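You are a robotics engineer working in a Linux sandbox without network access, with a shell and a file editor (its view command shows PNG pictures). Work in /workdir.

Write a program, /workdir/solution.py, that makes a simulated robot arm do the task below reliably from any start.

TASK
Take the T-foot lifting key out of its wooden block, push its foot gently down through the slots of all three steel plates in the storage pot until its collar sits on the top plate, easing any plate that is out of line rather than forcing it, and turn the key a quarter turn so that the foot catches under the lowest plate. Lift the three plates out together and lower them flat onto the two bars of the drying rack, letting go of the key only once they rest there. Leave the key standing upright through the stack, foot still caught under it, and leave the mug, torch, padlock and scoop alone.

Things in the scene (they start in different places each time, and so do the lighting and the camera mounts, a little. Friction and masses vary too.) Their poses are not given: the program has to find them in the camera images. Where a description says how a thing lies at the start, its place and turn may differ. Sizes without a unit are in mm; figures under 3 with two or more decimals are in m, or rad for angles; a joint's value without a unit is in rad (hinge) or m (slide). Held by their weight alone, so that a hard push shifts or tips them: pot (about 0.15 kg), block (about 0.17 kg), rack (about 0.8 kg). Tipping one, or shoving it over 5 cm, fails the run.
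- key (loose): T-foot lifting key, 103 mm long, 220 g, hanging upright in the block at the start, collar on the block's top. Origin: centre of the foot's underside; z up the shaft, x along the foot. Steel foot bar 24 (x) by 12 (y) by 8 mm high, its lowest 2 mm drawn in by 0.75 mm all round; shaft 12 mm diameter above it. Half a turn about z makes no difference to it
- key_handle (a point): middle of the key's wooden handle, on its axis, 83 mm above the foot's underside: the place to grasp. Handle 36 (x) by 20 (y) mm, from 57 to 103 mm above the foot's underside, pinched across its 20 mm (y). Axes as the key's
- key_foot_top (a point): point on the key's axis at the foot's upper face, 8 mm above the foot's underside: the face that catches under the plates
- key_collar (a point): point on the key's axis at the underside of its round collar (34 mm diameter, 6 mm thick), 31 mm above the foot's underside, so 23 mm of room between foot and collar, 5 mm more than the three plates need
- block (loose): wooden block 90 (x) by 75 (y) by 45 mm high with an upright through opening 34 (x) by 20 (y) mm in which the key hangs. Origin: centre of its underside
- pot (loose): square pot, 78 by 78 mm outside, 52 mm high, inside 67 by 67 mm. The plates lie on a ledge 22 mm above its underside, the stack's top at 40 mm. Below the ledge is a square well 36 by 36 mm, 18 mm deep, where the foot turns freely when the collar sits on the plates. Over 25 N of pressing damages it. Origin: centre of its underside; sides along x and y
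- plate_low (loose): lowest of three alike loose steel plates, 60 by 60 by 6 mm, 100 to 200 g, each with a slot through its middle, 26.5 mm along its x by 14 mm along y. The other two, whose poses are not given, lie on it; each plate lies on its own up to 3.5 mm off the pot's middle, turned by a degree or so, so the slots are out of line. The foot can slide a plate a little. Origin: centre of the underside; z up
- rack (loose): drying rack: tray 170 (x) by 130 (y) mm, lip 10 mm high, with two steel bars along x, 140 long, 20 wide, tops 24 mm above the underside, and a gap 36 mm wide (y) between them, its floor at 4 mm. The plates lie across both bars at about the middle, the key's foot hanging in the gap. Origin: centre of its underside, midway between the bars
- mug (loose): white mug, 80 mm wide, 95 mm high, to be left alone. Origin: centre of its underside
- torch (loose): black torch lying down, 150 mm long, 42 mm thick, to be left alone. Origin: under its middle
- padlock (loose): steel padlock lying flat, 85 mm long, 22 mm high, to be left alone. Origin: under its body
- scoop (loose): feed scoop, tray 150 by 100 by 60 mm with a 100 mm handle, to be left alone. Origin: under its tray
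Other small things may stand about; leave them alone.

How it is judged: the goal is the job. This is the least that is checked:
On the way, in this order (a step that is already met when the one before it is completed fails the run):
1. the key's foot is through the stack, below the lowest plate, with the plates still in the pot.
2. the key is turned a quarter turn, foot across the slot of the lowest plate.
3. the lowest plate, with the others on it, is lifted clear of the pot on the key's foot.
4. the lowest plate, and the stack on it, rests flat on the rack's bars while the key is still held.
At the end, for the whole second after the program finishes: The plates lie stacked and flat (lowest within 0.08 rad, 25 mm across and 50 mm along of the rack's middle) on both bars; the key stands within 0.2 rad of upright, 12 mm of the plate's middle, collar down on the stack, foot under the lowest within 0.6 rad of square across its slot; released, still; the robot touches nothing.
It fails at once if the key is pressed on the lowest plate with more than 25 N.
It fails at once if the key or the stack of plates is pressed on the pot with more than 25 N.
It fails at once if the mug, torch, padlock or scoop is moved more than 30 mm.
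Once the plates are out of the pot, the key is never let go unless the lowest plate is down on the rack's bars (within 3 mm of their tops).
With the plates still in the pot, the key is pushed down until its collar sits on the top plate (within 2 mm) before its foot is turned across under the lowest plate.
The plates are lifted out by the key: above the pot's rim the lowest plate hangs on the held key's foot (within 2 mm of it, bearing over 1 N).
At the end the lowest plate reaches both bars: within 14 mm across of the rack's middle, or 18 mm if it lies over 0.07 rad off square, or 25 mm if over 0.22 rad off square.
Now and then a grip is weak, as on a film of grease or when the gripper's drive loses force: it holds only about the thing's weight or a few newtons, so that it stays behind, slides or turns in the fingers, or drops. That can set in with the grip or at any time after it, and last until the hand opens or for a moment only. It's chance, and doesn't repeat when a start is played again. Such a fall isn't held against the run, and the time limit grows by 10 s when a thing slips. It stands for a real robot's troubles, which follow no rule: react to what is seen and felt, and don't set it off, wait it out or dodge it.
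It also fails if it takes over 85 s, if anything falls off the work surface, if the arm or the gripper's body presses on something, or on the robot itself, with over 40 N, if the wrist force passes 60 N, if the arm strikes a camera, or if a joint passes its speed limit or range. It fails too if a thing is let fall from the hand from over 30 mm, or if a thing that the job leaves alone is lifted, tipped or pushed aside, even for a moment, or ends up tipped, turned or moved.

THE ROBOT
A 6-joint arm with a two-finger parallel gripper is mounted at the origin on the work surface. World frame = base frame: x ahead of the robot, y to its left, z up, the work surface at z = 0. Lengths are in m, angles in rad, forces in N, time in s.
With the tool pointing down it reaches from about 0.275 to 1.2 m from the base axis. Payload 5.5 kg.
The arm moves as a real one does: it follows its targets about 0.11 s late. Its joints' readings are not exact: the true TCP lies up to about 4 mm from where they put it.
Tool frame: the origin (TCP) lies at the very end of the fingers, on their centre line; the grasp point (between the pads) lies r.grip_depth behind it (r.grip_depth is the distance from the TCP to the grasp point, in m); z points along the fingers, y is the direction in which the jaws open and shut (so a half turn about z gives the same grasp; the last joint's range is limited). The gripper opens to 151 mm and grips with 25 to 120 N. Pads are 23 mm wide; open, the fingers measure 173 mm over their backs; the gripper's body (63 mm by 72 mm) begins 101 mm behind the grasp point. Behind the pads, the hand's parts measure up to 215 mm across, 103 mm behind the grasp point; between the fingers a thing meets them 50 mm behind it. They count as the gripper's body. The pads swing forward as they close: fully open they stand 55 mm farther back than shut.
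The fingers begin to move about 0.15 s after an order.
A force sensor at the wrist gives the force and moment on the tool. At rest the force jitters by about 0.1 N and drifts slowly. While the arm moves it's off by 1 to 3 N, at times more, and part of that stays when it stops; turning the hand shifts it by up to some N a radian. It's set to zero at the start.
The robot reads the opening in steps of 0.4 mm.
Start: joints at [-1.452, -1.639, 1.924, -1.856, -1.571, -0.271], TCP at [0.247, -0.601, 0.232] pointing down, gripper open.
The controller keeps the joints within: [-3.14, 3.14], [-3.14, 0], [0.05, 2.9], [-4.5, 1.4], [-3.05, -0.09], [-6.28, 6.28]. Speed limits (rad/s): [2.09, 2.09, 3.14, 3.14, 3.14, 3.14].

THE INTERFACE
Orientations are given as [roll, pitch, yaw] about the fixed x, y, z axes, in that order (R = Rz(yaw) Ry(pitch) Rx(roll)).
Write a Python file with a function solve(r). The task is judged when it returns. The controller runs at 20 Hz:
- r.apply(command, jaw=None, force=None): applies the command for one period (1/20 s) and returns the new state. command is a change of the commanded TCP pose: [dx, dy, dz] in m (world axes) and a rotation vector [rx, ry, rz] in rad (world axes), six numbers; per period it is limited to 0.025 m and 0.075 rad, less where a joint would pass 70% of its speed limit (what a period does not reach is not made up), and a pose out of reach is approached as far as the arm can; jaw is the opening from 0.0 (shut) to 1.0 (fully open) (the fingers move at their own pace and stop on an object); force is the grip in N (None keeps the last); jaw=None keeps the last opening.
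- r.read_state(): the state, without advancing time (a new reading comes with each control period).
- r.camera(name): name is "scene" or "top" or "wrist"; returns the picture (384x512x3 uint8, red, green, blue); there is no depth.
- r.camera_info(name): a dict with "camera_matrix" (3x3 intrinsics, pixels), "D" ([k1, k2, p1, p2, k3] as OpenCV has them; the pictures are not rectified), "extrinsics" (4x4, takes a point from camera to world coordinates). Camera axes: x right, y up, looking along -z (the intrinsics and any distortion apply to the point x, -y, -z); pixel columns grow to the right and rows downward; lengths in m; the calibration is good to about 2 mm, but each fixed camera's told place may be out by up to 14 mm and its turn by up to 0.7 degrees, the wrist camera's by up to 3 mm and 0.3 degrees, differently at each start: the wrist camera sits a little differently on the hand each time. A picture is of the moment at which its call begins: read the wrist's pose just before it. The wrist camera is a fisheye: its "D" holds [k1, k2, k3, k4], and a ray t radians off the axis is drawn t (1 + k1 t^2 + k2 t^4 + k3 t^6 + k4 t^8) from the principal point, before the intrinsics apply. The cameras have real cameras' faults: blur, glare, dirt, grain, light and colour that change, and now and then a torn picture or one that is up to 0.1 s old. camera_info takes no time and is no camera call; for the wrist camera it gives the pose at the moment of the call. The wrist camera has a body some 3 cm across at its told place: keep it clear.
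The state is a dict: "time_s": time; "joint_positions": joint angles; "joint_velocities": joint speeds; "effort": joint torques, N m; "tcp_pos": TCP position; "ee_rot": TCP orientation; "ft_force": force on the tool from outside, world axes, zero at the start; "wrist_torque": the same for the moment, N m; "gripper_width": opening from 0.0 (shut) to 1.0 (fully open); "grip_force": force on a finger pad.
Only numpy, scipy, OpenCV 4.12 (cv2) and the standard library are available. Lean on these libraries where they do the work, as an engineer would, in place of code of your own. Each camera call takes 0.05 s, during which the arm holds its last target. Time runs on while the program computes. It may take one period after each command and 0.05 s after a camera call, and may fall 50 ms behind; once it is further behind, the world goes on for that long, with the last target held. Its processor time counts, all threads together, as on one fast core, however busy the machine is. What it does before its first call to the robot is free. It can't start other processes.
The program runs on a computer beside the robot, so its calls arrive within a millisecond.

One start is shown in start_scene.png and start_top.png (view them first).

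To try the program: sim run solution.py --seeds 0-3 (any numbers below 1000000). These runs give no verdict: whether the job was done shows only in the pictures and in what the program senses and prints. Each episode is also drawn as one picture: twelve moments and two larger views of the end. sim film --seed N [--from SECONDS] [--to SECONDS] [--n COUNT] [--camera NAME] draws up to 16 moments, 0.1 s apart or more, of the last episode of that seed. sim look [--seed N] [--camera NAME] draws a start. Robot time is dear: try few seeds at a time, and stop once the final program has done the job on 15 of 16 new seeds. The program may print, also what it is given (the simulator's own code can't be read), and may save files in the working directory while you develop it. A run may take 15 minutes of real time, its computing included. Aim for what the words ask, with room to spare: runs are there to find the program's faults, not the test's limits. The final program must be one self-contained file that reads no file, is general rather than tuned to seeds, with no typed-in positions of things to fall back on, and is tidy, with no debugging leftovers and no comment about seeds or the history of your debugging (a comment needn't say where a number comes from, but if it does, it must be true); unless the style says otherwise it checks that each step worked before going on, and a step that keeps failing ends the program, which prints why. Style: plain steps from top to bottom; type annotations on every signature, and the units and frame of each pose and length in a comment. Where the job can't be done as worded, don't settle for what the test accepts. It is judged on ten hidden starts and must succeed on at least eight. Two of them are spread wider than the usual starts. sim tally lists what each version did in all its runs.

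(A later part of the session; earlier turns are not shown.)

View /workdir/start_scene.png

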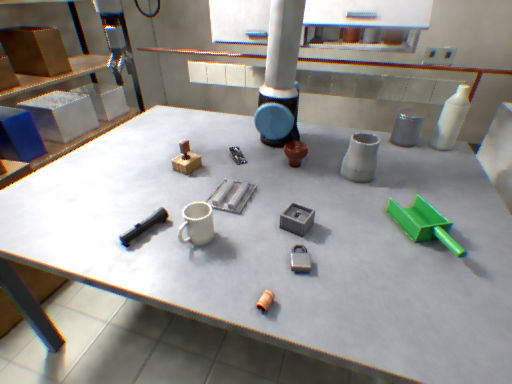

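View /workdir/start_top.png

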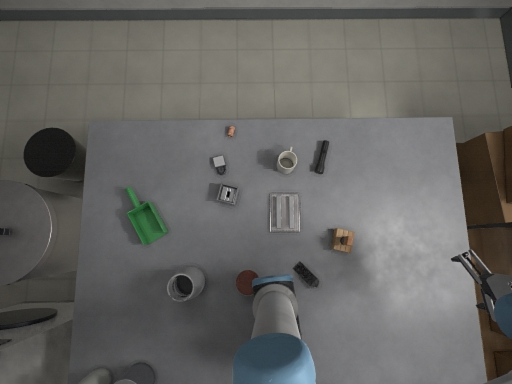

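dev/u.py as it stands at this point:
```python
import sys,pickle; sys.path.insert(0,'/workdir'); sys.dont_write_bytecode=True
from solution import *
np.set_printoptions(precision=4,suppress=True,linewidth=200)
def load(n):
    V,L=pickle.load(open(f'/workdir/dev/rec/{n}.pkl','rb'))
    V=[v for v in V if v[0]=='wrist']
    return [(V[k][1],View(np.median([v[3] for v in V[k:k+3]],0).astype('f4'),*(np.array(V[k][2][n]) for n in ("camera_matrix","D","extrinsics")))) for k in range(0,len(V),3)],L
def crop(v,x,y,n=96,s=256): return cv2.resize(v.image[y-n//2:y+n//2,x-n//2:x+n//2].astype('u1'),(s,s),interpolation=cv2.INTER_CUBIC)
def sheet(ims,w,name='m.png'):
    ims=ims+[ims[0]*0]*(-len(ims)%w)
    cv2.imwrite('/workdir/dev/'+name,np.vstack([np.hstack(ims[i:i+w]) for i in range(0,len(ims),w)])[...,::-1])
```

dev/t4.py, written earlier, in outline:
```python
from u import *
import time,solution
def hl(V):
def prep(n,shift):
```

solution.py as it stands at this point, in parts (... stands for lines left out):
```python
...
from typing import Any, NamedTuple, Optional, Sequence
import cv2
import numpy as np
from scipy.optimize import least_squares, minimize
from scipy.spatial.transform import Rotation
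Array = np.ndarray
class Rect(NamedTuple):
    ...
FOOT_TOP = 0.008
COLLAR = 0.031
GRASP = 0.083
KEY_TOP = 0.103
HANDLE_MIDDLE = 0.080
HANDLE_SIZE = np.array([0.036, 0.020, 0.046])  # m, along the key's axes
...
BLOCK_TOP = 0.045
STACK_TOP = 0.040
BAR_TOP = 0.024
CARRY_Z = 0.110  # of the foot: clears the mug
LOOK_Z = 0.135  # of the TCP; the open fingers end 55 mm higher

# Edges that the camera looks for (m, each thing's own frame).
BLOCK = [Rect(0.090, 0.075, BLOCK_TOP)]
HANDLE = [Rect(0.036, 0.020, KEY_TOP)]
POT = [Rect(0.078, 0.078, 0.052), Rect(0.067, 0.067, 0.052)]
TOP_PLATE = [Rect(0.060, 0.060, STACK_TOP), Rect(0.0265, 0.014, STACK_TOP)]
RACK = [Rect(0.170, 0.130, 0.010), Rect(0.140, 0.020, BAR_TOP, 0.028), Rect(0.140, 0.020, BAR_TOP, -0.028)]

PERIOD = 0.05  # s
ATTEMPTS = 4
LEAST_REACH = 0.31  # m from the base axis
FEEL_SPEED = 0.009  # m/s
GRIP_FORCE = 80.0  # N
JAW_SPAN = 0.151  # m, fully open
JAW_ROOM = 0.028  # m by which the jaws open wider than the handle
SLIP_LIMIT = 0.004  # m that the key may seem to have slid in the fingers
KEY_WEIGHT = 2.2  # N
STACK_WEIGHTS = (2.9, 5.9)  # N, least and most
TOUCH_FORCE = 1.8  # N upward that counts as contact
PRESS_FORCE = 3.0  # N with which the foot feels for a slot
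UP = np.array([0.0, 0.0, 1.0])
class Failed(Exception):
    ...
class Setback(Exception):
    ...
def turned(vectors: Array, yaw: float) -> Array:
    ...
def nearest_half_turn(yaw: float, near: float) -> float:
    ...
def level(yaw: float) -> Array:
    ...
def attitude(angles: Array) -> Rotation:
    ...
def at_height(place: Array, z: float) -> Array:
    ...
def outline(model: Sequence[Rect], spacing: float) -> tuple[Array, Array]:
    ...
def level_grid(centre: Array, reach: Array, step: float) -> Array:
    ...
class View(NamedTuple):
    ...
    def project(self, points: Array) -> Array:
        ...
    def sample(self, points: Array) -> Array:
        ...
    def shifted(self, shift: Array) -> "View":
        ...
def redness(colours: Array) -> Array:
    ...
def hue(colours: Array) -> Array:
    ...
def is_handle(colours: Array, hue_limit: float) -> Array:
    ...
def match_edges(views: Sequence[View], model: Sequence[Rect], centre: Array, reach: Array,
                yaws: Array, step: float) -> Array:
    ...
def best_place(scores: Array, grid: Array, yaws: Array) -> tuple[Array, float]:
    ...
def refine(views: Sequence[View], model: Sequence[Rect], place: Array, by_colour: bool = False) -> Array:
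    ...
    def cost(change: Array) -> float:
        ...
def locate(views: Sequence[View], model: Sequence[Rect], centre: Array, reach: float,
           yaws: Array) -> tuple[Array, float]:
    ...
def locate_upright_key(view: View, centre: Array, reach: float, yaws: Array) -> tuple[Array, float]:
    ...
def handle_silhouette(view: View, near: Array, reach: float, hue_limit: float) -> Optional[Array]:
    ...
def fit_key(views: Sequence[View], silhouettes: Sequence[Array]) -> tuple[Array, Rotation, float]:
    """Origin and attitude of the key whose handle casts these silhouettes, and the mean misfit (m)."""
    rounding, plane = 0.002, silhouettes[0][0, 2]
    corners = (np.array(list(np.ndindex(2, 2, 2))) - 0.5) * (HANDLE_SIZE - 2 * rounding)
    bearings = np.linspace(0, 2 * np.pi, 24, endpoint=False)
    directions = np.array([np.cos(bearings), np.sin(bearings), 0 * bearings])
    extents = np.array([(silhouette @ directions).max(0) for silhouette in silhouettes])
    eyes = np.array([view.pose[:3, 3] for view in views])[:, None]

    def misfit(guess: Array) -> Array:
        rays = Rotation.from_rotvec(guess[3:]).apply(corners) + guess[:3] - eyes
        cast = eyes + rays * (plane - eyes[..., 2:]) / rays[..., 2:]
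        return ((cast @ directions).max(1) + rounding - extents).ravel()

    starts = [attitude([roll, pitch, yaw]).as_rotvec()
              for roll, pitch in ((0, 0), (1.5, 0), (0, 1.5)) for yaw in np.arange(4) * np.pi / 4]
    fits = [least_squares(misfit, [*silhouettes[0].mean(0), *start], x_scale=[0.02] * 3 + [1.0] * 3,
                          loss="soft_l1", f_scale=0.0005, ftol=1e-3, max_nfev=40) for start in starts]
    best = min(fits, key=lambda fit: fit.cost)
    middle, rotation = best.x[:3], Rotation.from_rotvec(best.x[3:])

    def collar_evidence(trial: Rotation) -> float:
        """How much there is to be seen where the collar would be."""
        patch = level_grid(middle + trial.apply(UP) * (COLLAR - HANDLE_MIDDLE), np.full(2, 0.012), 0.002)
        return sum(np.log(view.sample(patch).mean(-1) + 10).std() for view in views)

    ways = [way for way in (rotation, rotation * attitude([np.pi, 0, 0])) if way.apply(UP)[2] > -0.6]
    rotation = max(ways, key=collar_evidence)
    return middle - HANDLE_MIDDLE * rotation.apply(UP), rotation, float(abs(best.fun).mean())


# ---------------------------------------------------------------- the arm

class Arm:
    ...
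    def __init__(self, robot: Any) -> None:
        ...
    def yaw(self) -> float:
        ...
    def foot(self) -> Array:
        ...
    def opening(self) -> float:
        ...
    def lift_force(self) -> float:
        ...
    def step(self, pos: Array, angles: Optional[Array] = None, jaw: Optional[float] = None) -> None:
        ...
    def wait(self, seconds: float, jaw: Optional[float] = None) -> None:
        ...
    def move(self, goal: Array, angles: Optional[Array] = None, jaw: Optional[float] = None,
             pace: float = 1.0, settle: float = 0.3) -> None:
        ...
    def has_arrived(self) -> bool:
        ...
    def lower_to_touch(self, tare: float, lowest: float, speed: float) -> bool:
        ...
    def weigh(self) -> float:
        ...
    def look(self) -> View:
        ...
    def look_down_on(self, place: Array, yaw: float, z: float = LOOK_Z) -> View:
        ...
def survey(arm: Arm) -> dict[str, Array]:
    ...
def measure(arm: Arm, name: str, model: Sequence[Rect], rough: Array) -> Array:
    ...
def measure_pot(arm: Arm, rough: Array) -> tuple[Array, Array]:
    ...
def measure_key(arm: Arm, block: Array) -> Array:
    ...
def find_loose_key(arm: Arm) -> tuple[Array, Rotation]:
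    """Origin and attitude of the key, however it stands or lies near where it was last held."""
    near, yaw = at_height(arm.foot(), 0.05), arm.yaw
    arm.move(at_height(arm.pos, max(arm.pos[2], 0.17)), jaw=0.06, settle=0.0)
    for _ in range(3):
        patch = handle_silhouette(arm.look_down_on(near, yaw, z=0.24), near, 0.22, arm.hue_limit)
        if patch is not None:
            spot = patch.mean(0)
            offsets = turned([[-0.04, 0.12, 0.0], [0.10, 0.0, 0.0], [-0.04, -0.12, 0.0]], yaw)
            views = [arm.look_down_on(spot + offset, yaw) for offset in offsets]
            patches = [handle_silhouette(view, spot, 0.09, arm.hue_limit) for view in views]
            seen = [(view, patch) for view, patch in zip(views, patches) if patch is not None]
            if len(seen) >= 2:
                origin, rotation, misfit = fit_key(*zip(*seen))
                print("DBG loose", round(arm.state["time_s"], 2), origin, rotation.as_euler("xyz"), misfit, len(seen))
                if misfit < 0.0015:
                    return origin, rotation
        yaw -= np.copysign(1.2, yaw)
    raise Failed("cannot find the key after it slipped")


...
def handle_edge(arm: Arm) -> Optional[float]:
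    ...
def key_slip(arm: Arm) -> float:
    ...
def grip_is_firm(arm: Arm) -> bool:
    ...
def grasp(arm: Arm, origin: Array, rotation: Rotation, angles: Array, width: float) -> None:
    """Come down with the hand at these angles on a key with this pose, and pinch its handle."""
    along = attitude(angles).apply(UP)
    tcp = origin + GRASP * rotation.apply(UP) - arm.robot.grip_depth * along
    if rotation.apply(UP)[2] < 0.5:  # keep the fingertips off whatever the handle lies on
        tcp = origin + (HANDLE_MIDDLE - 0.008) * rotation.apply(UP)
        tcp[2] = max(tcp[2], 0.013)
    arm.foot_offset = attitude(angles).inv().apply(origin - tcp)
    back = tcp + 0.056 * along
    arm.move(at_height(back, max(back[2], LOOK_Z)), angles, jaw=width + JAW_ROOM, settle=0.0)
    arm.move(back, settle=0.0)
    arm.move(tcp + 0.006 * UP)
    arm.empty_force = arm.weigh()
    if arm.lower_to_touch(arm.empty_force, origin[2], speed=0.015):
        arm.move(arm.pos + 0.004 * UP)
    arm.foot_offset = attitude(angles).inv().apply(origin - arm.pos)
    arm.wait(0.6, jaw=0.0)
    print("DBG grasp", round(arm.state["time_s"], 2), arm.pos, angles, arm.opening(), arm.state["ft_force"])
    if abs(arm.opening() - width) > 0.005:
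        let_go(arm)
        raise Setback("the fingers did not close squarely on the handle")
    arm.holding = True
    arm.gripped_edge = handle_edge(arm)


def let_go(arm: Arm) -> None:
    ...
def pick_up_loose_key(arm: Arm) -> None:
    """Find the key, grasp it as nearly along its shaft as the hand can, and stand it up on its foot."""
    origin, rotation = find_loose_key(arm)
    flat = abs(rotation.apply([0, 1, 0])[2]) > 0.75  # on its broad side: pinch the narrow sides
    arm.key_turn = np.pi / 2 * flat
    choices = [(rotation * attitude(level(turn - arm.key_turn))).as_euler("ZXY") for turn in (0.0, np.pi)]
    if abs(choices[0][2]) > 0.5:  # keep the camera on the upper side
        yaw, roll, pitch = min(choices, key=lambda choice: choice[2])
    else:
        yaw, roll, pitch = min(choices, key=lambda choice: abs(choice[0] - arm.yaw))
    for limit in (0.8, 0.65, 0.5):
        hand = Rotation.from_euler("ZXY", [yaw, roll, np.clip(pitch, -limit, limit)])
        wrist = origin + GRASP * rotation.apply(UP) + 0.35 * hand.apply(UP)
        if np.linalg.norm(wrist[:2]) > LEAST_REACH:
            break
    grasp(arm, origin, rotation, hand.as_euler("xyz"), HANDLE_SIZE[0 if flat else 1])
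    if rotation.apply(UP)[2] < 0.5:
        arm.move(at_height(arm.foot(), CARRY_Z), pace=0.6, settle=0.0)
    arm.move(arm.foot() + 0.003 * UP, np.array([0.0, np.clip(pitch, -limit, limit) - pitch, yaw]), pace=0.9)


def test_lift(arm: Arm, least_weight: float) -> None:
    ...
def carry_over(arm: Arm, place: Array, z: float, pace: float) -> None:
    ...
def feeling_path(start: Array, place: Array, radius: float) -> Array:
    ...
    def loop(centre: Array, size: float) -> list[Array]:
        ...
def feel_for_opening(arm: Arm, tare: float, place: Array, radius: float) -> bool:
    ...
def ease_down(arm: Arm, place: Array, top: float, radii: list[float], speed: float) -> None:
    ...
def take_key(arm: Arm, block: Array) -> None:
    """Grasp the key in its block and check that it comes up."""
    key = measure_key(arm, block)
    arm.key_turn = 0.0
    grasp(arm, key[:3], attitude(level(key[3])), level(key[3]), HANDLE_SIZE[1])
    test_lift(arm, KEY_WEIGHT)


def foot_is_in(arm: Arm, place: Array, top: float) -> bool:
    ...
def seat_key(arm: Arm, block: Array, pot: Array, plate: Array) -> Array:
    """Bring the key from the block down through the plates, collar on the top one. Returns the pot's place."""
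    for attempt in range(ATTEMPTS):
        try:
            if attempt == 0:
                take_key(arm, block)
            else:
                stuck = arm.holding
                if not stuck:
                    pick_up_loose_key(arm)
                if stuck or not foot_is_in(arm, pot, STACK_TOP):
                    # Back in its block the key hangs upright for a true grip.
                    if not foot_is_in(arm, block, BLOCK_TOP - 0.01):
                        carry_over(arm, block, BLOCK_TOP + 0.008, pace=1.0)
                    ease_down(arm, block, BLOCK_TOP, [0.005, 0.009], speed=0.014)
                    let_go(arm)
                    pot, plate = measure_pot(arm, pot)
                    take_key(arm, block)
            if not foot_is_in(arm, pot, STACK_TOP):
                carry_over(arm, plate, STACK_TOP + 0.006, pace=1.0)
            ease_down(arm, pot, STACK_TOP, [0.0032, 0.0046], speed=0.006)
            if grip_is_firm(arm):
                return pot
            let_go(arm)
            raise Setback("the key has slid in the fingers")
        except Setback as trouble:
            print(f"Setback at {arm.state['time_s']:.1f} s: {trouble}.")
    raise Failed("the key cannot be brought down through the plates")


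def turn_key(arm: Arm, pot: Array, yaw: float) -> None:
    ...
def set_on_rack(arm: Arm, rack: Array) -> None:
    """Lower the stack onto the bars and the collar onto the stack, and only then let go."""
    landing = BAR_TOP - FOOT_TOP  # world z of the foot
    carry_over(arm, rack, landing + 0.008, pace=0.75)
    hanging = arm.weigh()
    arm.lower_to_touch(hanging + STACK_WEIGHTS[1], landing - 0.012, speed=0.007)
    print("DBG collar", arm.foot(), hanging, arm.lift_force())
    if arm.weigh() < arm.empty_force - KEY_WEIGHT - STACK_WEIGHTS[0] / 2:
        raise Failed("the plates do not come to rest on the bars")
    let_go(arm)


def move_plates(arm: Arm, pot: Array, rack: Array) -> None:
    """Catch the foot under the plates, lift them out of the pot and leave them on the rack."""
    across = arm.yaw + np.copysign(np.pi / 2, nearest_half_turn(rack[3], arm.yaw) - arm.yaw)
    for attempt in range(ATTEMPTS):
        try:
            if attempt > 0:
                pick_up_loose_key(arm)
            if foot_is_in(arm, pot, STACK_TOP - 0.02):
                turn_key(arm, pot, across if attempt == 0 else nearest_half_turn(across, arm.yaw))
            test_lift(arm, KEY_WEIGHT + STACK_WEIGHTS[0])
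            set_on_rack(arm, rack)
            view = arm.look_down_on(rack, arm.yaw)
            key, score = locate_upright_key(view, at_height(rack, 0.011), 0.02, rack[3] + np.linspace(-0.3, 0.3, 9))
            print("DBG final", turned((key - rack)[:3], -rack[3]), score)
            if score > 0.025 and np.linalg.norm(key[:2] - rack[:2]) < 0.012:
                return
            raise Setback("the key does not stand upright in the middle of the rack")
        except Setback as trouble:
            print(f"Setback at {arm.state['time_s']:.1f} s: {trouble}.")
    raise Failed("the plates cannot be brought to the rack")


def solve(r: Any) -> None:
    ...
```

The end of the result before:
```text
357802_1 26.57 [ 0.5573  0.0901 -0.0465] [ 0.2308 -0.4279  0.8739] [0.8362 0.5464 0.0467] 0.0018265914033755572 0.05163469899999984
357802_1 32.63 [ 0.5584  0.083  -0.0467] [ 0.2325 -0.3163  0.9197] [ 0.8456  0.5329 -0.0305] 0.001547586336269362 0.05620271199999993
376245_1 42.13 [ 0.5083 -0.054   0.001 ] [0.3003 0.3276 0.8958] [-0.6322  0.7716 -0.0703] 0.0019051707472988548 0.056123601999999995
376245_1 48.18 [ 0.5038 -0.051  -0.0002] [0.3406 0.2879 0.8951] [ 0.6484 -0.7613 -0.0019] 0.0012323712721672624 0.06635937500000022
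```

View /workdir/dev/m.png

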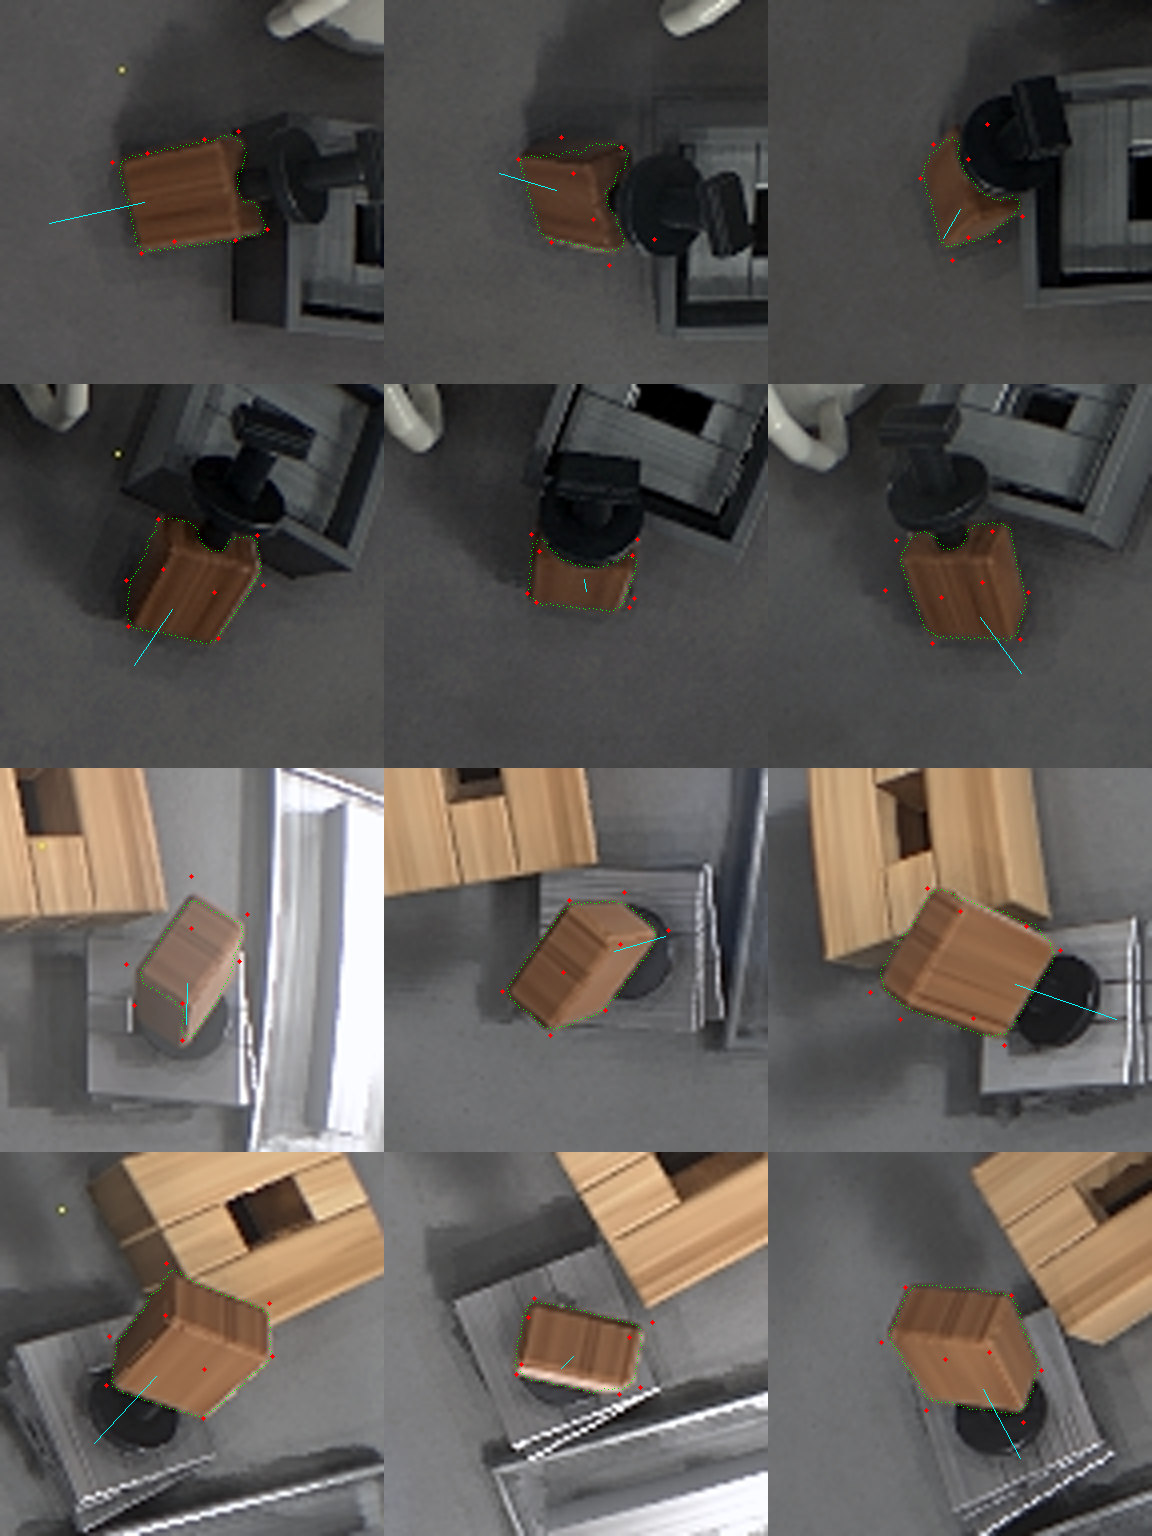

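```bash
cd /workdir; python3 - <<'E'
s=open('solution.py').read()
def rep(a,b):
    global s
    assert s.count(a)==1,a
    s=s.replace(a,b)
rep("rounding, plane = 0.002,","rounding, plane = 0.004,")
rep('''    ways = [way for way in (rotation, rotation * attitude([np.pi, 0, 0])) if way.apply(UP)[2] > -0.6]
    rotation = max(ways, key=collar_evidence)
''','''    # The handle looks the same from both ends. If it is steep, the foot is below it provided there is room.
    foot_up, foot_down = sorted((rotation, rotation * attitude([np.pi, 0, 0])), key=lambda way: way.apply(UP)[2])
    rise = foot_down.apply(UP)[2]
    if rise > 0.6:
        rotation = foot_down if middle[2] - HANDLE_MIDDLE * rise > -0.015 else foot_up
    else:
        rotation = max(foot_up, foot_down, key=collar_evidence)
''')
rep("misfit < 0.0015","misfit < 0.002")
rep('''    flat = abs(''','''    if rotation.apply(UP)[2] < -0.4:
        raise Failed("the key has fallen with its handle down")
    flat = abs(''')
rep("if arm.weigh() < arm.empty_force - KEY_WEIGHT - STACK_WEIGHTS[0] / 2:","if arm.weigh() - hanging < 0.8 * STACK_WEIGHTS[0]:")
a=s.index("            test_lift(arm, KEY_WEIGHT + STACK"); b=s.index("        except Setback",a)
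s=s[:a]+'''                test_lift(arm, KEY_WEIGHT + STACK_WEIGHTS[0])
            set_on_rack(arm, rack)
            check_result(arm, rack)
            return
'''+s[b:]
rep('''def move_plates(''','''def check_result(arm: Arm, rack: Array) -> None:
    """Look that the stack is centred on the rack with the key upright in it; square the key if it is askew."""
    for _ in range(3):
        view = arm.look_down_on(rack, arm.yaw)
        yaws = rack[3] + np.linspace(-0.8, 0.8, 25)
        key, key_score = locate_upright_key(view, at_height(rack, RACKED_PLATE[0].z - COLLAR), 0.02, yaws)
        plate, plate_score = locate([view], RACKED_PLATE, rack[:3], 0.015, yaws)
        offset = turned(plate[:3] - rack[:3], -rack[3])  # rack's frame
        print("DBG final", turned((key - rack)[:3], -rack[3]), key_score, offset, plate_score, key[3] - plate[3])
        if key_score < 0.025 or np.linalg.norm(key[:2] - plate[:2]) > 0.012:
            raise Setback("the key does not stand upright in the middle of the stack")
        if plate_score < 0.5 or abs(offset[1]) > 0.012:
            raise Setback("the stack does not lie in the middle of the rack")
        if abs(key[3] - plate[3]) < 0.25:
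            return
        key[2] = RACKED_PLATE[0].z - COLLAR
        yaw = nearest_half_turn(key[3], arm.yaw)
        grasp(arm, key[:3], attitude(level(yaw)), level(yaw), HANDLE_SIZE[1])
        arm.move(key[:3] + 0.002 * UP, settle=0.0)
        arm.move(arm.foot(), level(nearest_half_turn(plate[3], yaw)))
        arm.lower_to_touch(arm.weigh(), key[2] - 0.002, speed=0.006)
        let_go(arm)
    raise Failed("the foot will not stay square across the slots")


def move_plates(''')
rep('''RACK = [Rect(''','''RACKED_PLATE = [Rect(0.060, 0.060, BAR_TOP + 0.018)]
RACK = [Rect(''')
rep('''    arm.key_turn = 0.0
    grasp(arm, key[:3], attitude(level(key[3]))''','''    grasp(arm, key[:3], attitude(level(key[3]))''')
rep('''    arm.key_turn = np.pi / 2 * flat
''','')
rep("level(turn - arm.key_turn)","level(turn - flat * np.pi / 2)")
rep('''    arm.holding = True
''','''    arm.holding = True
    arm.key_turn = 0.0 if width == HANDLE_SIZE[1] else np.pi / 2
''')
open('solution.py','w').write(s)
E
(cd dev; python3 t4.py); cat solution.py dev/rec.txt > dev/run.py; sim run dev/run.py --seeds 4-11 > dev/o.txt; grep -v "edge\|drawn\|printed\|survey rack\|DBG rack\|DBG block" dev/o.txt | cut -c1-170; grep "DBG edge" dev/o.txt | awk '{printf "%s ", $4-$5}'
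```

```text
357802_1 26.57 [0.5983 0.0178 0.0902] [-0.2753  0.4774 -0.8345] [0.8479 0.5297 0.0233] 0.0016730140421112648 0.059347883000000046
357802_1 32.63 [0.5961 0.0228 0.0959] [-0.2375  0.4256 -0.8732] [-0.855  -0.5182 -0.02  ] 0.00141160310114113 0.05675429100000007
376245_1 42.13 [ 0.5071 -0.057   0.0047] [0.3124 0.363  0.8779] [ 0.6733 -0.7365  0.0649] 0.0016409602151582858 0.06121136299999996
376245_1 48.18 [ 0.5032 -0.054   0.0029] [0.3495 0.3297 0.877 ] [-0.6398  0.7678 -0.0337] 0.0012598048409951078 0.05869230199999986
seed 4: ran (31.21 s, 1.06 s of it while the program computed)
  peaks (forces smoothed over 0.04 s; joint_speed as a share of its limit): {'wrist_N': 17.9, 'joint_speed': 0.62}
    DBG survey block [ 0.535   0.066   0.     -0.3708] 0.9024600386619568
    DBG survey pot [ 0.541   0.234   0.     -0.0654] 0.9236782193183899
    DBG plate [ 0.535   0.2363 -0.0047 -0.0541] [ 0.5367  0.2368 -0.0049 -0.0647] 0.9562748074531555 0.9338749647140503
    DBG pot [ 0.536   0.2365 -0.0042 -0.0534] 0.8487429618835449 plate off [-0.0001  0.0001 -0.0006] [0.0008 0.0002 0.    ]
    DBG key [ 0.5326  0.069   0.0055 -0.309 ] 0.05043758824467659
    DBG grasp 17.64 [0.5326 0.069  0.079 ] [ 0.     0.    -0.309] 0.01767340848806366 [-0.586  -0.2956  6.9722]
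    DBG load 2.3169244701741207
    Setback at 19.4 s: the key has slipped out of the fingers.
    DBG loose 24.74 [0.5341 0.0599 0.0133] [0.0911 0.0383 2.9308] 0.001312781430193472 3
    DBG grasp 27.81 [0.5329 0.0662 0.078 ] [-0.0911 -0.0383 -0.2108] 0.01944074933687003 [0.5084 0.2796 0.9808]
    DBG stall 29.46 [ 4.1294 -7.3503  5.7787]
    Setback at 29.5 s: the collar meets nothing.
    DBG stall 29.66 [ 4.1294 -7.3503  5.7787]
    Setback at 29.7 s: the collar meets nothing.
    DBG stall 29.86 [ 4.1294 -7.3503  5.7787]
    Setback at 29.9 s: the collar meets nothing.
    Stopped: the key cannot be brought down through the plates.
    rec 360499_0 t 29.8583
seed 5: ran (47.73 s, 1.03 s of it while the program computed)
  peaks (forces smoothed over 0.04 s; joint_speed as a share of its limit): {'wrist_N': 11.64, 'joint_speed': 0.5}
    DBG survey pot [ 0.544  -0.27    0.     -0.3854] 0.9092044234275818
    DBG survey block [ 0.652   0.225   0.     -0.2108] 0.6982505917549133
    DBG plate [ 0.5441 -0.2752 -0.0059 -0.3649] [ 0.5491 -0.2715 -0.0052 -0.3678] 0.9409384727478027 0.9341141581535339
    DBG pot [ 0.5508 -0.2735 -0.0041 -0.3799] 0.774634063243866 plate off [-0.004  -0.0014 -0.0015] [0.0025 0.0018 0.    ]
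    DBG key [ 0.6499  0.2347  0.0067 -0.2306] 0.0681120753288269
    DBG grasp 17.8 [0.6499 0.2347 0.079 ] [ 0.      0.     -0.2306] 0.01767340848806366 [-0.1563 -0.4596  4.4636]
    DBG load 2.4327222648121545
    DBG stall 24.85 [-3.999  -1.3734 33.7   ]
    DBG stall 28.5 [-2.3528  2.1548 31.7299]
    DBG stall 33.15 [-1.2361  3.2918  8.8012]
    DBG load 7.2312980737224395
    DBG collar [ 0.4862 -0.0692  0.0103] -6.270317303281629 6.107762335372649
    DBG final [0.0005 0.0001 0.0189] 0.1162615716457367 [ 0.0001 -0.0011  0.0027] 0.8772357106208801 -0.013756447921700943
    Done: the plates lie on the rack with the key standing through them.
    rec 371909_0 t 46.375
seed 6: ran (46.2 s, 1.05 s of it while the program computed)
  peaks (forces smoothed over 0.04 s; joint_speed as a share of its limit): {'wrist_N': 11.57, 'joint_speed': 0.59}
    DBG survey block [ 0.634   0.141   0.     -0.5308] 0.8146633505821228
    DBG survey pot [ 0.607  -0.354   0.     -0.3854] 0.9190887808799744
    DBG plate [ 0.61   -0.3542 -0.0024 -0.3924] [ 0.6138 -0.3552 -0.0022 -0.3916] 0.9346989393234253 0.9121991395950317
    DBG pot [ 0.6152 -0.3519  0.0002 -0.3884] 0.8075738549232483 plate off [-0.002  -0.0039 -0.0025] [ 0.0019 -0.0005  0.    ]
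    DBG key [ 0.631   0.1416  0.0128 -0.5796] 0.0580168142914772
    DBG grasp 17.13 [0.631  0.1416 0.0782] [ 0.      0.     -0.5796] 0.01767340848806366 [-0.6976  0.0769  5.5188]
    DBG load 2.3212468612700397
    DBG stall 24.03 [-1.9695 -3.871  34.    ]
    DBG stall 24.63 [-1.9695 -3.871  32.1835]
    DBG stall 26.48 [-1.6558 -4.406  27.8889]
    DBG stall 28.28 [-0.7983 -3.0656 25.9192]
    DBG stall 32.33 [ 0.2929 -4.2197  9.3549]
    DBG load 6.31520419755428
    DBG collar [ 0.5803 -0.0565  0.0107] -6.061378828113227 6.552570855189422
    DBG final [ 0.0004 -0.0006  0.0126] 0.11745958775281906 [ 0.0003  0.0013 -0.0026] 0.8700371384620667 -0.005294692939858514
    Done: the plates lie on the rack with the key standing through them.
    rec 395538_0 t 44.85
seed 7: stopped at 16.47 s: the force at the wrist passed 60 N (16.47 s, 0.92 s of it while the program computed)
  peaks (forces smoothed over 0.04 s; joint_speed as a share of its limit): {'wrist_N': 60.14, 'joint_speed': 0.59}
    DBG survey block [ 0.469  -0.009   0.     -0.0508] 0.869220495223999
    DBG survey pot [ 0.613  -0.261   0.      0.0946] 0.9258468151092529
    DBG plate [ 0.6165 -0.2635 -0.0033  0.1053] [ 0.6175 -0.2652 -0.0031  0.1089] 0.9489784240722656 0.9469578862190247
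    DBG pot [ 0.6169 -0.2643 -0.0005  0.1054] 0.8362957239151001 plate off [ 0.0001 -0.0001 -0.0027] [ 0.0005 -0.0008  0.    ]
    DBG key [ 0.452  -0.0295  0.0167 -0.2051] 0.05226857215166092
seed 8: ran (42.73 s, 1.07 s of it while the program computed)
  peaks (forces smoothed over 0.04 s; joint_speed as a share of its limit): {'wrist_N': 12.82, 'joint_speed': 0.6}
    DBG survey pot [0.499  0.165  0.     0.2546] 0.9010000228881836
    DBG survey block [ 0.493  -0.189   0.     -0.2908] 0.7475292086601257
    DBG plate [ 0.4925  0.1669 -0.0023  0.2763] [ 0.4947  0.1652 -0.0015  0.2756] 0.9258817434310913 0.9294766187667847
    DBG pot [ 0.495   0.167  -0.0026  0.2738] 0.839784562587738 plate off [-0.0016 -0.0006  0.0007] [ 0.0011 -0.0009  0.    ]
    DBG key [ 0.4944 -0.1845  0.0105 -0.2461] 0.059185221791267395
    DBG grasp 17.27 [ 0.4944 -0.1845  0.079 ] [ 0.      0.     -0.2461] 0.01767340848806366 [0.4028 0.5474 6.8742]
    DBG load 2.272682284232031
    DBG stall 24.72 [-1.5739 -0.5509 27.7   ]
    DBG stall 25.32 [-1.5739 -0.5509 26.0004]
    DBG stall 28.72 [-0.4068  0.5238  9.1533]
    DBG load 6.84923835115998
    DBG collar [ 0.4432 -0.0373  0.0107] -6.406831957170416 5.868294901314815
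    DBG final [ 0.0003 -0.0001  0.0101] 0.1342763751745224 [ 0.0003 -0.0013 -0.0021] 0.8932821154594421 -0.02073848837607234
    Done: the plates lie on the rack with the key standing through them.
    rec 393732_0 t 41.3417
seed 9: stopped at 85.00 s: out of time (85.0 s, 0.92 s of it while the program computed)
  peaks (forces smoothed over 0.04 s; joint_speed as a share of its limit): {'wrist_N': 19.37, 'joint_speed': 0.61}
    DBG survey pot [ 0.499  -0.213   0.      0.4146] 0.9123654961585999
    DBG survey block [0.577  0.102  0.     0.2692] 0.898970901966095
    DBG plate [ 0.4977 -0.2149 -0.004   0.4193] [ 0.5033 -0.2138 -0.0036  0.4208] 0.9577008485794067 0.9508177638053894
    DBG pot [ 0.4997 -0.2151 -0.0018  0.4321] 0.7821675539016724 plate off [ 0.001   0.0003 -0.002 ] [0.0028 0.0006 0.    ]
    DBG key [0.5569 0.1026 0.0073 0.3081] 0.03818614408373833
    DBG grasp 18.17 [0.5569 0.1026 0.079 ] [0.     0.     0.3081] 0.016966472148541117 [-1.44    0.0218  6.2755]
    DBG load 2.2918017626001115
    DBG stall 23.42 [ 1.0177  0.3328 40.    ]
    DBG stall 28.12 [-0.2319 -0.0758 40.4057]
    Setback at 34.0 s: the foot finds no way down.
    DBG stall 37.47 [ 0.   0.  43.9]
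    DBG stall 43.72 [-0.1007 -0.     45.4631]
    Setback at 53.6 s: the foot finds no way down.
    DBG stall 55.92 [ 0.   0.  43.9]
    DBG stall 62.17 [-0.1007 -0.     45.4882]
    Setback at 72.1 s: the foot finds no way down.
    DBG stall 74.37 [ 0.   0.  43.9]
    DBG stall 80.62 [-0.1007 -0.     45.4942]
seed 10: ran (47.52 s, 1.02 s of it while the program computed)
  peaks (forces smoothed over 0.04 s; joint_speed as a share of its limit): {'wrist_N': 9.08, 'joint_speed': 0.62}
    DBG survey block [0.586  0.054  0.     0.6692] 0.8718467354774475
    DBG survey pot [ 0.493  -0.249   0.     -0.1454] 0.9052258133888245
    DBG plate [ 0.496  -0.2549 -0.006  -0.1773] [ 0.4939 -0.259  -0.0044 -0.1771] 0.9431018829345703 0.9034721255302429
    DBG pot [ 0.4904 -0.255  -0.0036 -0.1713] 0.8191035985946655 plate off [ 0.0048 -0.0011 -0.0016] [-0.0011 -0.002   0.    ]
    DBG key [0.5887 0.0557 0.0077 0.6767] 0.05919748172163963
    DBG grasp 18.1 [0.5887 0.0557 0.079 ] [0.     0.     0.6767] 0.01767340848806366 [-0.4196 -0.5342  6.2158]
    DBG load 2.5066194746584776
    DBG stall 24.45 [ 4.8151 -1.1368 33.7   ]
    DBG stall 28.35 [ 3.0552 -0.8911 31.736 ]
    DBG stall 32.45 [ 3.0552 -0.8911  8.92  ]
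    DBG load 7.737709532091949
    DBG collar [0.5434 0.2728 0.011 ] -6.430963345128482 2.764103830989804
    DBG final [ 0.0001 -0.0003  0.0118] 0.14286592602729797 [-0.0011 -0.0002 -0.0002] 0.9156196713447571 -0.0022240385316704137
    Done: the plates lie on the rack with the key standing through them.
    rec 399369_0 t 46.2167
seed 11: ran (42.5 s, 1.0 s of it while the program computed)
  peaks (forces smoothed over 0.04 s; joint_speed as a share of its limit): {'wrist_N': 11.93, 'joint_speed': 0.61}
    DBG survey block [ 0.439  -0.144   0.     -0.2108] 0.7569282650947571
    DBG survey pot [0.436  0.186  0.     0.7346] 0.8325497508049011
    DBG plate [ 0.4299  0.1937 -0.0059  2.302 ] [ 0.4363  0.1888 -0.0051  2.2991] 0.9537851214408875 0.9409242868423462
    DBG pot [ 0.4339  0.1923 -0.004   2.2875] 0.8721063137054443 plate off [-0.0003  0.0012 -0.0015] [ 0.0032 -0.0025  0.    ]
    DBG key [ 0.4425 -0.1417  0.0069 -0.239 ] 0.05850089341402054
    DBG grasp 17.02 [ 0.4425 -0.1417  0.0782] [ 0.     0.    -0.239] 0.01767340848806366 [-0.0427  0.0851  6.303 ]
    DBG load 2.4681049278890037
    DBG stall 23.68 [ 0.2561 -1.2481 31.9   ]
    DBG stall 25.07 [-1.2093 -0.6344 27.6719]
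    DBG stall 25.68 [-1.2093 -0.6344 25.99  ]
    DBG stall 29.07 [-0.2115  0.599   9.1876]
    DBG load 6.3685557284467915
    DBG collar [0.4417 0.0206 0.0107] -5.967262205129415 6.5459549743574055
    DBG final [ 0.0005 -0.      0.0068] 0.13510002195835114 [ 0.0001 -0.0007  0.0001] 0.8848302364349365 -0.01295727273572063
    Done: the plates lie on the rack with the key standing through them.
    rec 364555_0 t 41.2
8 run
0 0 0 0 0 0 0 0.3 0 0 0.4 0.4 0.4 0.4 0.2 -0.3 -0.3 0.2 1.2 0 -1.5 -1.5 -1.5 -1.5 -1.5 -1.7 0 -0.3 -0.3 0 -0.3 0 -0.3 -0.3 0.2 -0.3 -0.3 0 -0.3 -0.3 0 1.8 1.5 1.5 1.5 1.5 0.2 1.5 0 0.4 0.4 0.7 0.7 0.4 0.7 -0.3 -0.3
```

```bash
cd /workdir/dev; grep "DBG block\|^seed.*:" o.txt | grep -v drawn; ls -t rec | head -9; sim film --seed 7 --from 13.5 --to 16.4 --n 8 --camera wrist;  sim film --seed 9 --from 14.5 --to 18.4 --n 8 --camera wrist; python3 -c "
from u import *
V,L=load('360499_0')
for c,j,s in L:
  if 18.7<s['time_s']<19.6 or 26.2<s['time_s']<29.6: print(round(s['time_s'],2),s['tcp_pos']*1e3,s['ft_force'].round(1),round(s['gripper_width']*151,1),round(s['grip_force'],1))
"
```

```text
seed 4: ran (31.21 s, 1.06 s of it while the program computed)
    DBG block [ 0.5316  0.068  -0.0101 -0.3624] 0.8967764377593994
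seed 5: ran (47.73 s, 1.03 s of it while the program computed)
    DBG block [ 0.6484  0.2335 -0.0065 -0.2254] 0.9367884993553162
seed 6: ran (46.2 s, 1.05 s of it while the program computed)
    DBG block [ 0.6306  0.1418 -0.002  -0.567 ] 0.9570396542549133
seed 7: stopped at 16.47 s: the force at the wrist passed 60 N (16.47 s, 0.92 s of it while the program computed)
    DBG block [ 0.4694 -0.0112 -0.006  -0.0553] 0.8961473703384399
seed 8: ran (42.73 s, 1.07 s of it while the program computed)
    DBG block [ 0.4951 -0.1852 -0.0047 -0.2552] 0.9331173300743103
seed 9: stopped at 85.00 s: out of time (85.0 s, 0.92 s of it while the program computed)
    DBG block [ 0.5741  0.1069 -0.0046  0.3033] 0.9257665276527405
seed 10: ran (47.52 s, 1.02 s of it while the program computed)
    DBG block [ 0.5886  0.0549 -0.0066  0.7078] 0.9186238646507263
seed 11: ran (42.5 s, 1.0 s of it while the program computed)
    DBG block [ 0.4434 -0.1417 -0.0073 -0.2353] 0.8822296261787415
364555_0.pkl
399369_0.pkl
393732_0.pkl
360499_0.pkl
395538_0.pkl
371909_0.pkl
376245_1.pkl
385202_1.pkl
357802_1.pkl
picture: /workdir/dev/pics/part_0_7.png
picture: /workdir/dev/pics/part_1_9.png
18.74 [532.4033  68.9942  90.8126] [ 0.6 -0.2 -2.4] 17.3 79.8
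18.79 [532.4014  68.9941  90.8134] [ 0.3 -0.1 -2.2] 17.3 79.8
18.84 [532.406   68.9947  90.8166] [ 0.4 -0.3 -2.2] 17.3 79.8
18.89 [532.402   68.993   90.8138] [ 0.4 -0.3 -2.2] 17.3 79.8
19.09 [532.3998  68.9899  90.9151] [ 0.4 -0.3 -1.9] 19.4 15.3
19.14 [532.292   68.9978  91.7058] [ 0.6 -1.3 -2.4] 19.4 10.9
19.19 [532.1387  69.0187  94.2447] [ 0.3 -0.2 -2.9] 19.4 10.2
19.24 [532.0305  69.042   99.2037] [-0.1 -0.2 -2.8] 19.4 8.8
19.29 [532.0638  69.0311 106.6504] [ 1.  -0.9 -2.7] 19.1 10.2
19.34 [532.1919  69.0026 116.1364] [ 0.7 -0.  -0.6] 16.3 0.0
19.39 [532.4474  68.9695 127.019 ] [ 0.1  0.  -0. ] 3.5 0.0
19.44 [532.7928  68.9148 137.9793] [-0.9 -0.   2.7] 0.0 0.0
19.49 [533.3065  68.827  145.9953] [ 0.8 -0.7  2. ] 0.0 0.0
19.54 [533.1821  68.855  151.1592] [0.2 0.1 0.1] 0.0 0.0
19.59 [532.8672  68.9059 155.6097] [ 0.3 -0.4 -0.1] 6.4 0.0
26.21 [532.7637  68.4891 104.8926] [-0.3 -0.4 -0.5] 48.1 0.0
26.26 [532.7005  67.7066  97.4063] [ 0.4 -0.5 -0.9] 48.1 0.0
26.31 [532.6429  67.0714  91.3512] [ 0.3 -0.5 -1.8] 48.1 0.0
26.36 [532.5155  66.6553  87.3274] [-0.3 -0.1 -1.7] 48.1 0.0
26.41 [532.4756  66.4378  85.197 ] [ 0.2 -0.3 -1. ] 48.1 0.0
26.46 [532.5932  66.3293  84.3451] [ 0.1 -0.2 -0.3] 48.1 0.0
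26.51 [532.7285  66.2765  84.0613] [ 0.3 -0.1  0.1] 48.1 0.0
26.56 [532.8162  66.2517  83.9745] [ 0.4 -0.3  0.1] 48.1 0.0
26.61 [532.8668  66.2397  83.9553] [ 0.5 -0.2  0.2] 48.1 0.0
26.66 [532.8936  66.2389  83.9565] [ 0.6 -0.1  0. ] 48.1 0.0
26.71 [532.9048  66.2387  83.96  ] [ 0.5 -0.1  0.1] 48.1 0.0
26.76 [532.9103  66.2395  83.9589] [ 0.4 -0.2 -0. ] 48.1 0.0
26.81 [532.9136  66.2391  83.9587] [ 0.3 -0.2  0.1] 48.1 0.0
26.86 [532.9219  66.2384  83.926 ] [ 0.5 -0.4  0.5] 48.1 0.0
26.91 [532.968   66.2307  83.6599] [ 0.2 -0.   0.4] 48.1 0.0
26.96 [532.9668  66.2333  83.1248] [ 0.4 -0.   0.3] 48.1 0.0
27.01 [532.9532  66.235   82.4591] [ 0.4 -0.   0.1] 48.1 0.0
27.06 [532.9366  66.2355  81.7327] [0.3 0.1 0.4] 48.1 0.0
27.11 [532.9277  66.2386  80.9921] [ 0.3 -0.2  0.2] 48.1 0.0
27.16 [532.9192  66.24    80.2359] [0.4 0.3 0.3] 48.1 0.0
27.21 [532.9167  66.2392  79.4868] [ 0.7 -0.1  0.4] 48.1 0.0
27.26 [532.9022  66.238   78.7718] [ 0.5 -0.1  0.2] 48.1 0.0
27.31 [532.8644  66.2412  78.2917] [ 0.5 -0.1 -0. ] 48.1 0.0
27.36 [532.8583  66.2449  78.0748] [ 0.5 -0.2  0.3] 48.1 0.0
27.41 [532.8788  66.2425  77.9957] [ 0.6 -0.1  0.3] 41.7 0.0
27.46 [532.8934  66.2404  77.9689] [ 0.5 -0.2  0.3] 33.6 0.0
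27.51 [532.9013  66.2364  77.9612] [0.5 0.1 0.4] 25.8 0.7
27.56 [533.4594  66.3994  78.4435] [-3.   8.3 30. ] 18.7 51.0
27.61 [534.1378  66.2885  79.0632] [ 0.4  2.1 12. ] 17.7 78.2
27.66 [534.1227  66.2651  79.0455] [ 0.7  2.3 12.8] 17.7 78.3
27.71 [534.1386  66.3358  79.0427] [ 5.1 15.5  6. ] 17.3 88.2
27.76 [533.7961  66.1759  78.7713] [ 0.7 -0.4  6.4] 17.3 87.9
27.81 [533.3743  66.2177  78.3963] [0.5 0.3 1. ] 19.4 18.0
28.01 [532.9569  66.3196  78.0047] [0.7 1.4 0. ] 19.8 4.3
28.06 [532.8618  66.098   78.0676] [ 0.1  2.8 -0.8] 19.8 4.2
28.11 [532.8407  65.4174  78.3837] [ 0.4  2.8 -0.9] 19.8 4.2
28.16 [533.0452  64.1637  79.0315] [ 0.3  1.6 -0.8] 19.8 4.2
28.21 [533.4515  62.5821  79.866 ] [ 0.5 -0.2 -0.4] 19.8 4.0
28.26 [533.8804  61.1782  80.6013] [ 0.6 -1.3 -0.1] 19.8 3.9
28.31 [534.131   60.3147  81.0311] [ 1.  -0.9  0.2] 19.8 3.8
28.36 [534.1815  59.9637  81.1954] [ 0.6 -0.1  0. ] 19.8 3.8
28.41 [534.1524  59.8823  81.2386] [0.6 0.3 0. ] 19.8 3.8
28.46 [534.154   59.8811  81.2623] [ 0.5 -0.   0. ] 19.8 3.9
28.51 [534.1206  59.9024  81.2655] [ 0.6 -0.1 -0. ] 19.8 3.9
28.56 [534.0995  59.9144  81.2655] [ 0.5 -0.1  0. ] 19.8 3.9
28.61 [534.0967  59.9253  81.2677] [ 0.4 -0.3  0. ] 19.8 4.0
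28.66 [534.0936  59.9326  81.269 ] [ 0.5 -0.2 -0.1] 19.8 4.0
28.71 [534.0938  59.934   81.2714] [ 0.5 -0.3  0.1] 19.8 4.1
28.76 [534.1053  59.93    81.2407] [ 0.5 -0.3  0.5] 19.8 4.3
28.81 [534.1652  59.9226  81.0134] [ 0.5 -0.3  0.8] 19.8 4.4
28.86 [534.1846  59.9134  80.5283] [ 0.5 -0.3  0.7] 19.8 4.4
28.91 [534.1718  59.9215  79.9092] [ 0.6 -0.4  0.5] 19.8 4.5
28.96 [534.1569  59.9222  79.2304] [ 0.2 -0.3  0.7] 19.8 4.6
29.01 [534.1562  59.923   78.5454] [ 0.4 -0.2  0.4] 19.8 4.8
29.06 [534.1468  59.9204  77.8419] [ 0.6 -0.6  0.5] 19.8 4.9
29.11 [534.1481  59.9208  77.1444] [ 0.7 -0.2  0.7] 19.8 4.9
29.16 [534.1431  59.9216  76.4455] [ 0.5 -0.1  0.6] 19.8 4.9
29.21 [534.1428  59.9249  75.7431] [ 0.4 -0.1  0.5] 19.8 4.9
29.26 [534.1437  59.921   75.0436] [ 0.2 -0.7  0.3] 19.8 4.9
29.31 [534.1419  59.9198  74.3421] [ 0.4 -0.9  0.6] 19.8 4.9
29.36 [534.1387  59.92    73.6382] [ 0.5 -0.3  0.4] 19.8 4.9
29.41 [534.1443  59.9182  72.9451] [ 0.6 -0.6  0.6] 19.8 4.5
29.46 [534.1376  59.9175  72.2388] [ 0.6 -0.6  0.5] 19.8 4.3
29.51 [534.1278  59.9199  71.5704] [ 0.4 -0.7  0.1] 19.8 4.3
29.56 [534.09    59.9286  71.1219] [ 0.4 -0.7  0.3] 19.8 4.3
```

View /workdir/dev/pics/part_0_7.png

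View /workdir/dev/pics/part_1_9.png

```bash
cd /workdir/dev; python3 -c "
from t4 import *
run([('360499_0',(.0008,.0002),(24.74,),(.533,.066))])
"
```

View /workdir/dev/m.png

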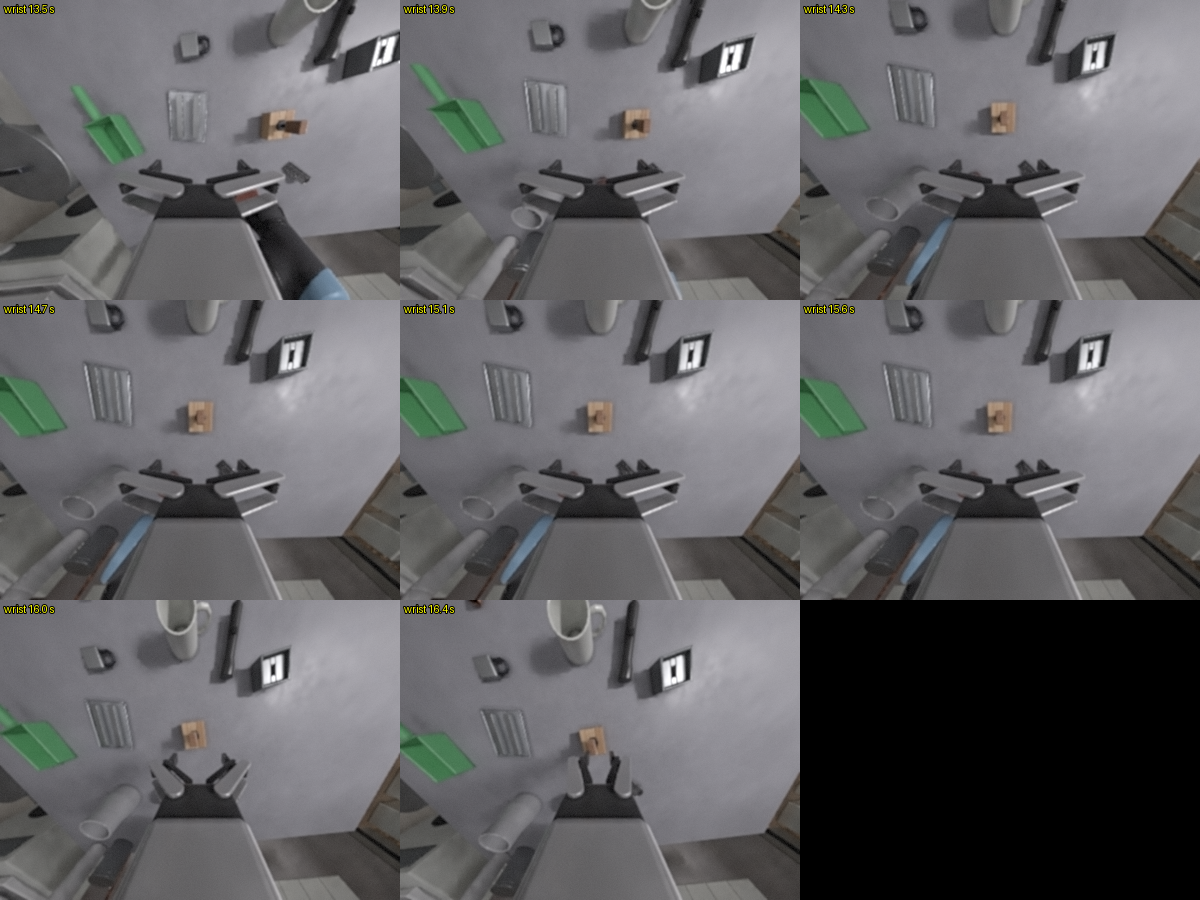

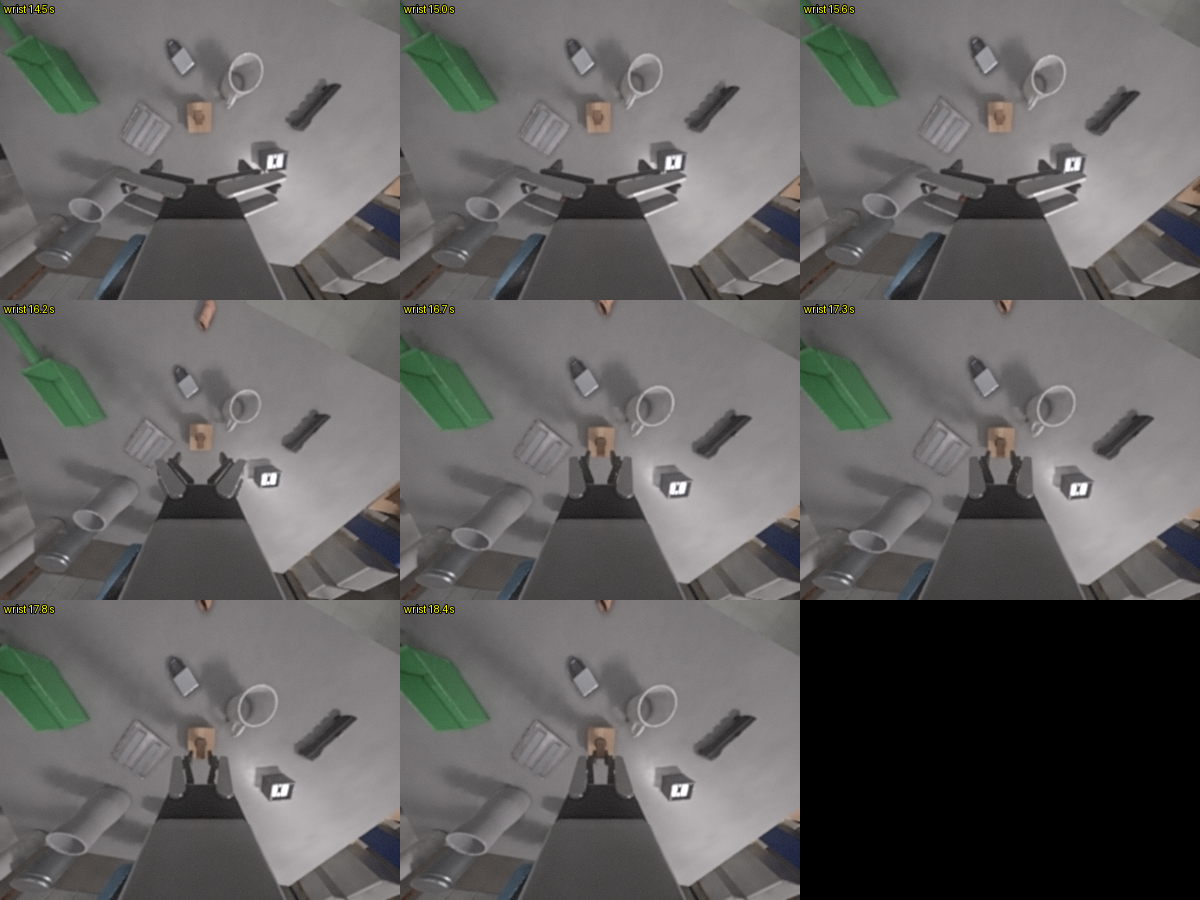

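```text
360499_0 24.74 [0.5332 0.0594 0.0133] [-0.0078  0.1027  0.9947] [ 0.9787 -0.2032  0.0286] 0.0013185110292937812 0.060602303000000024
```

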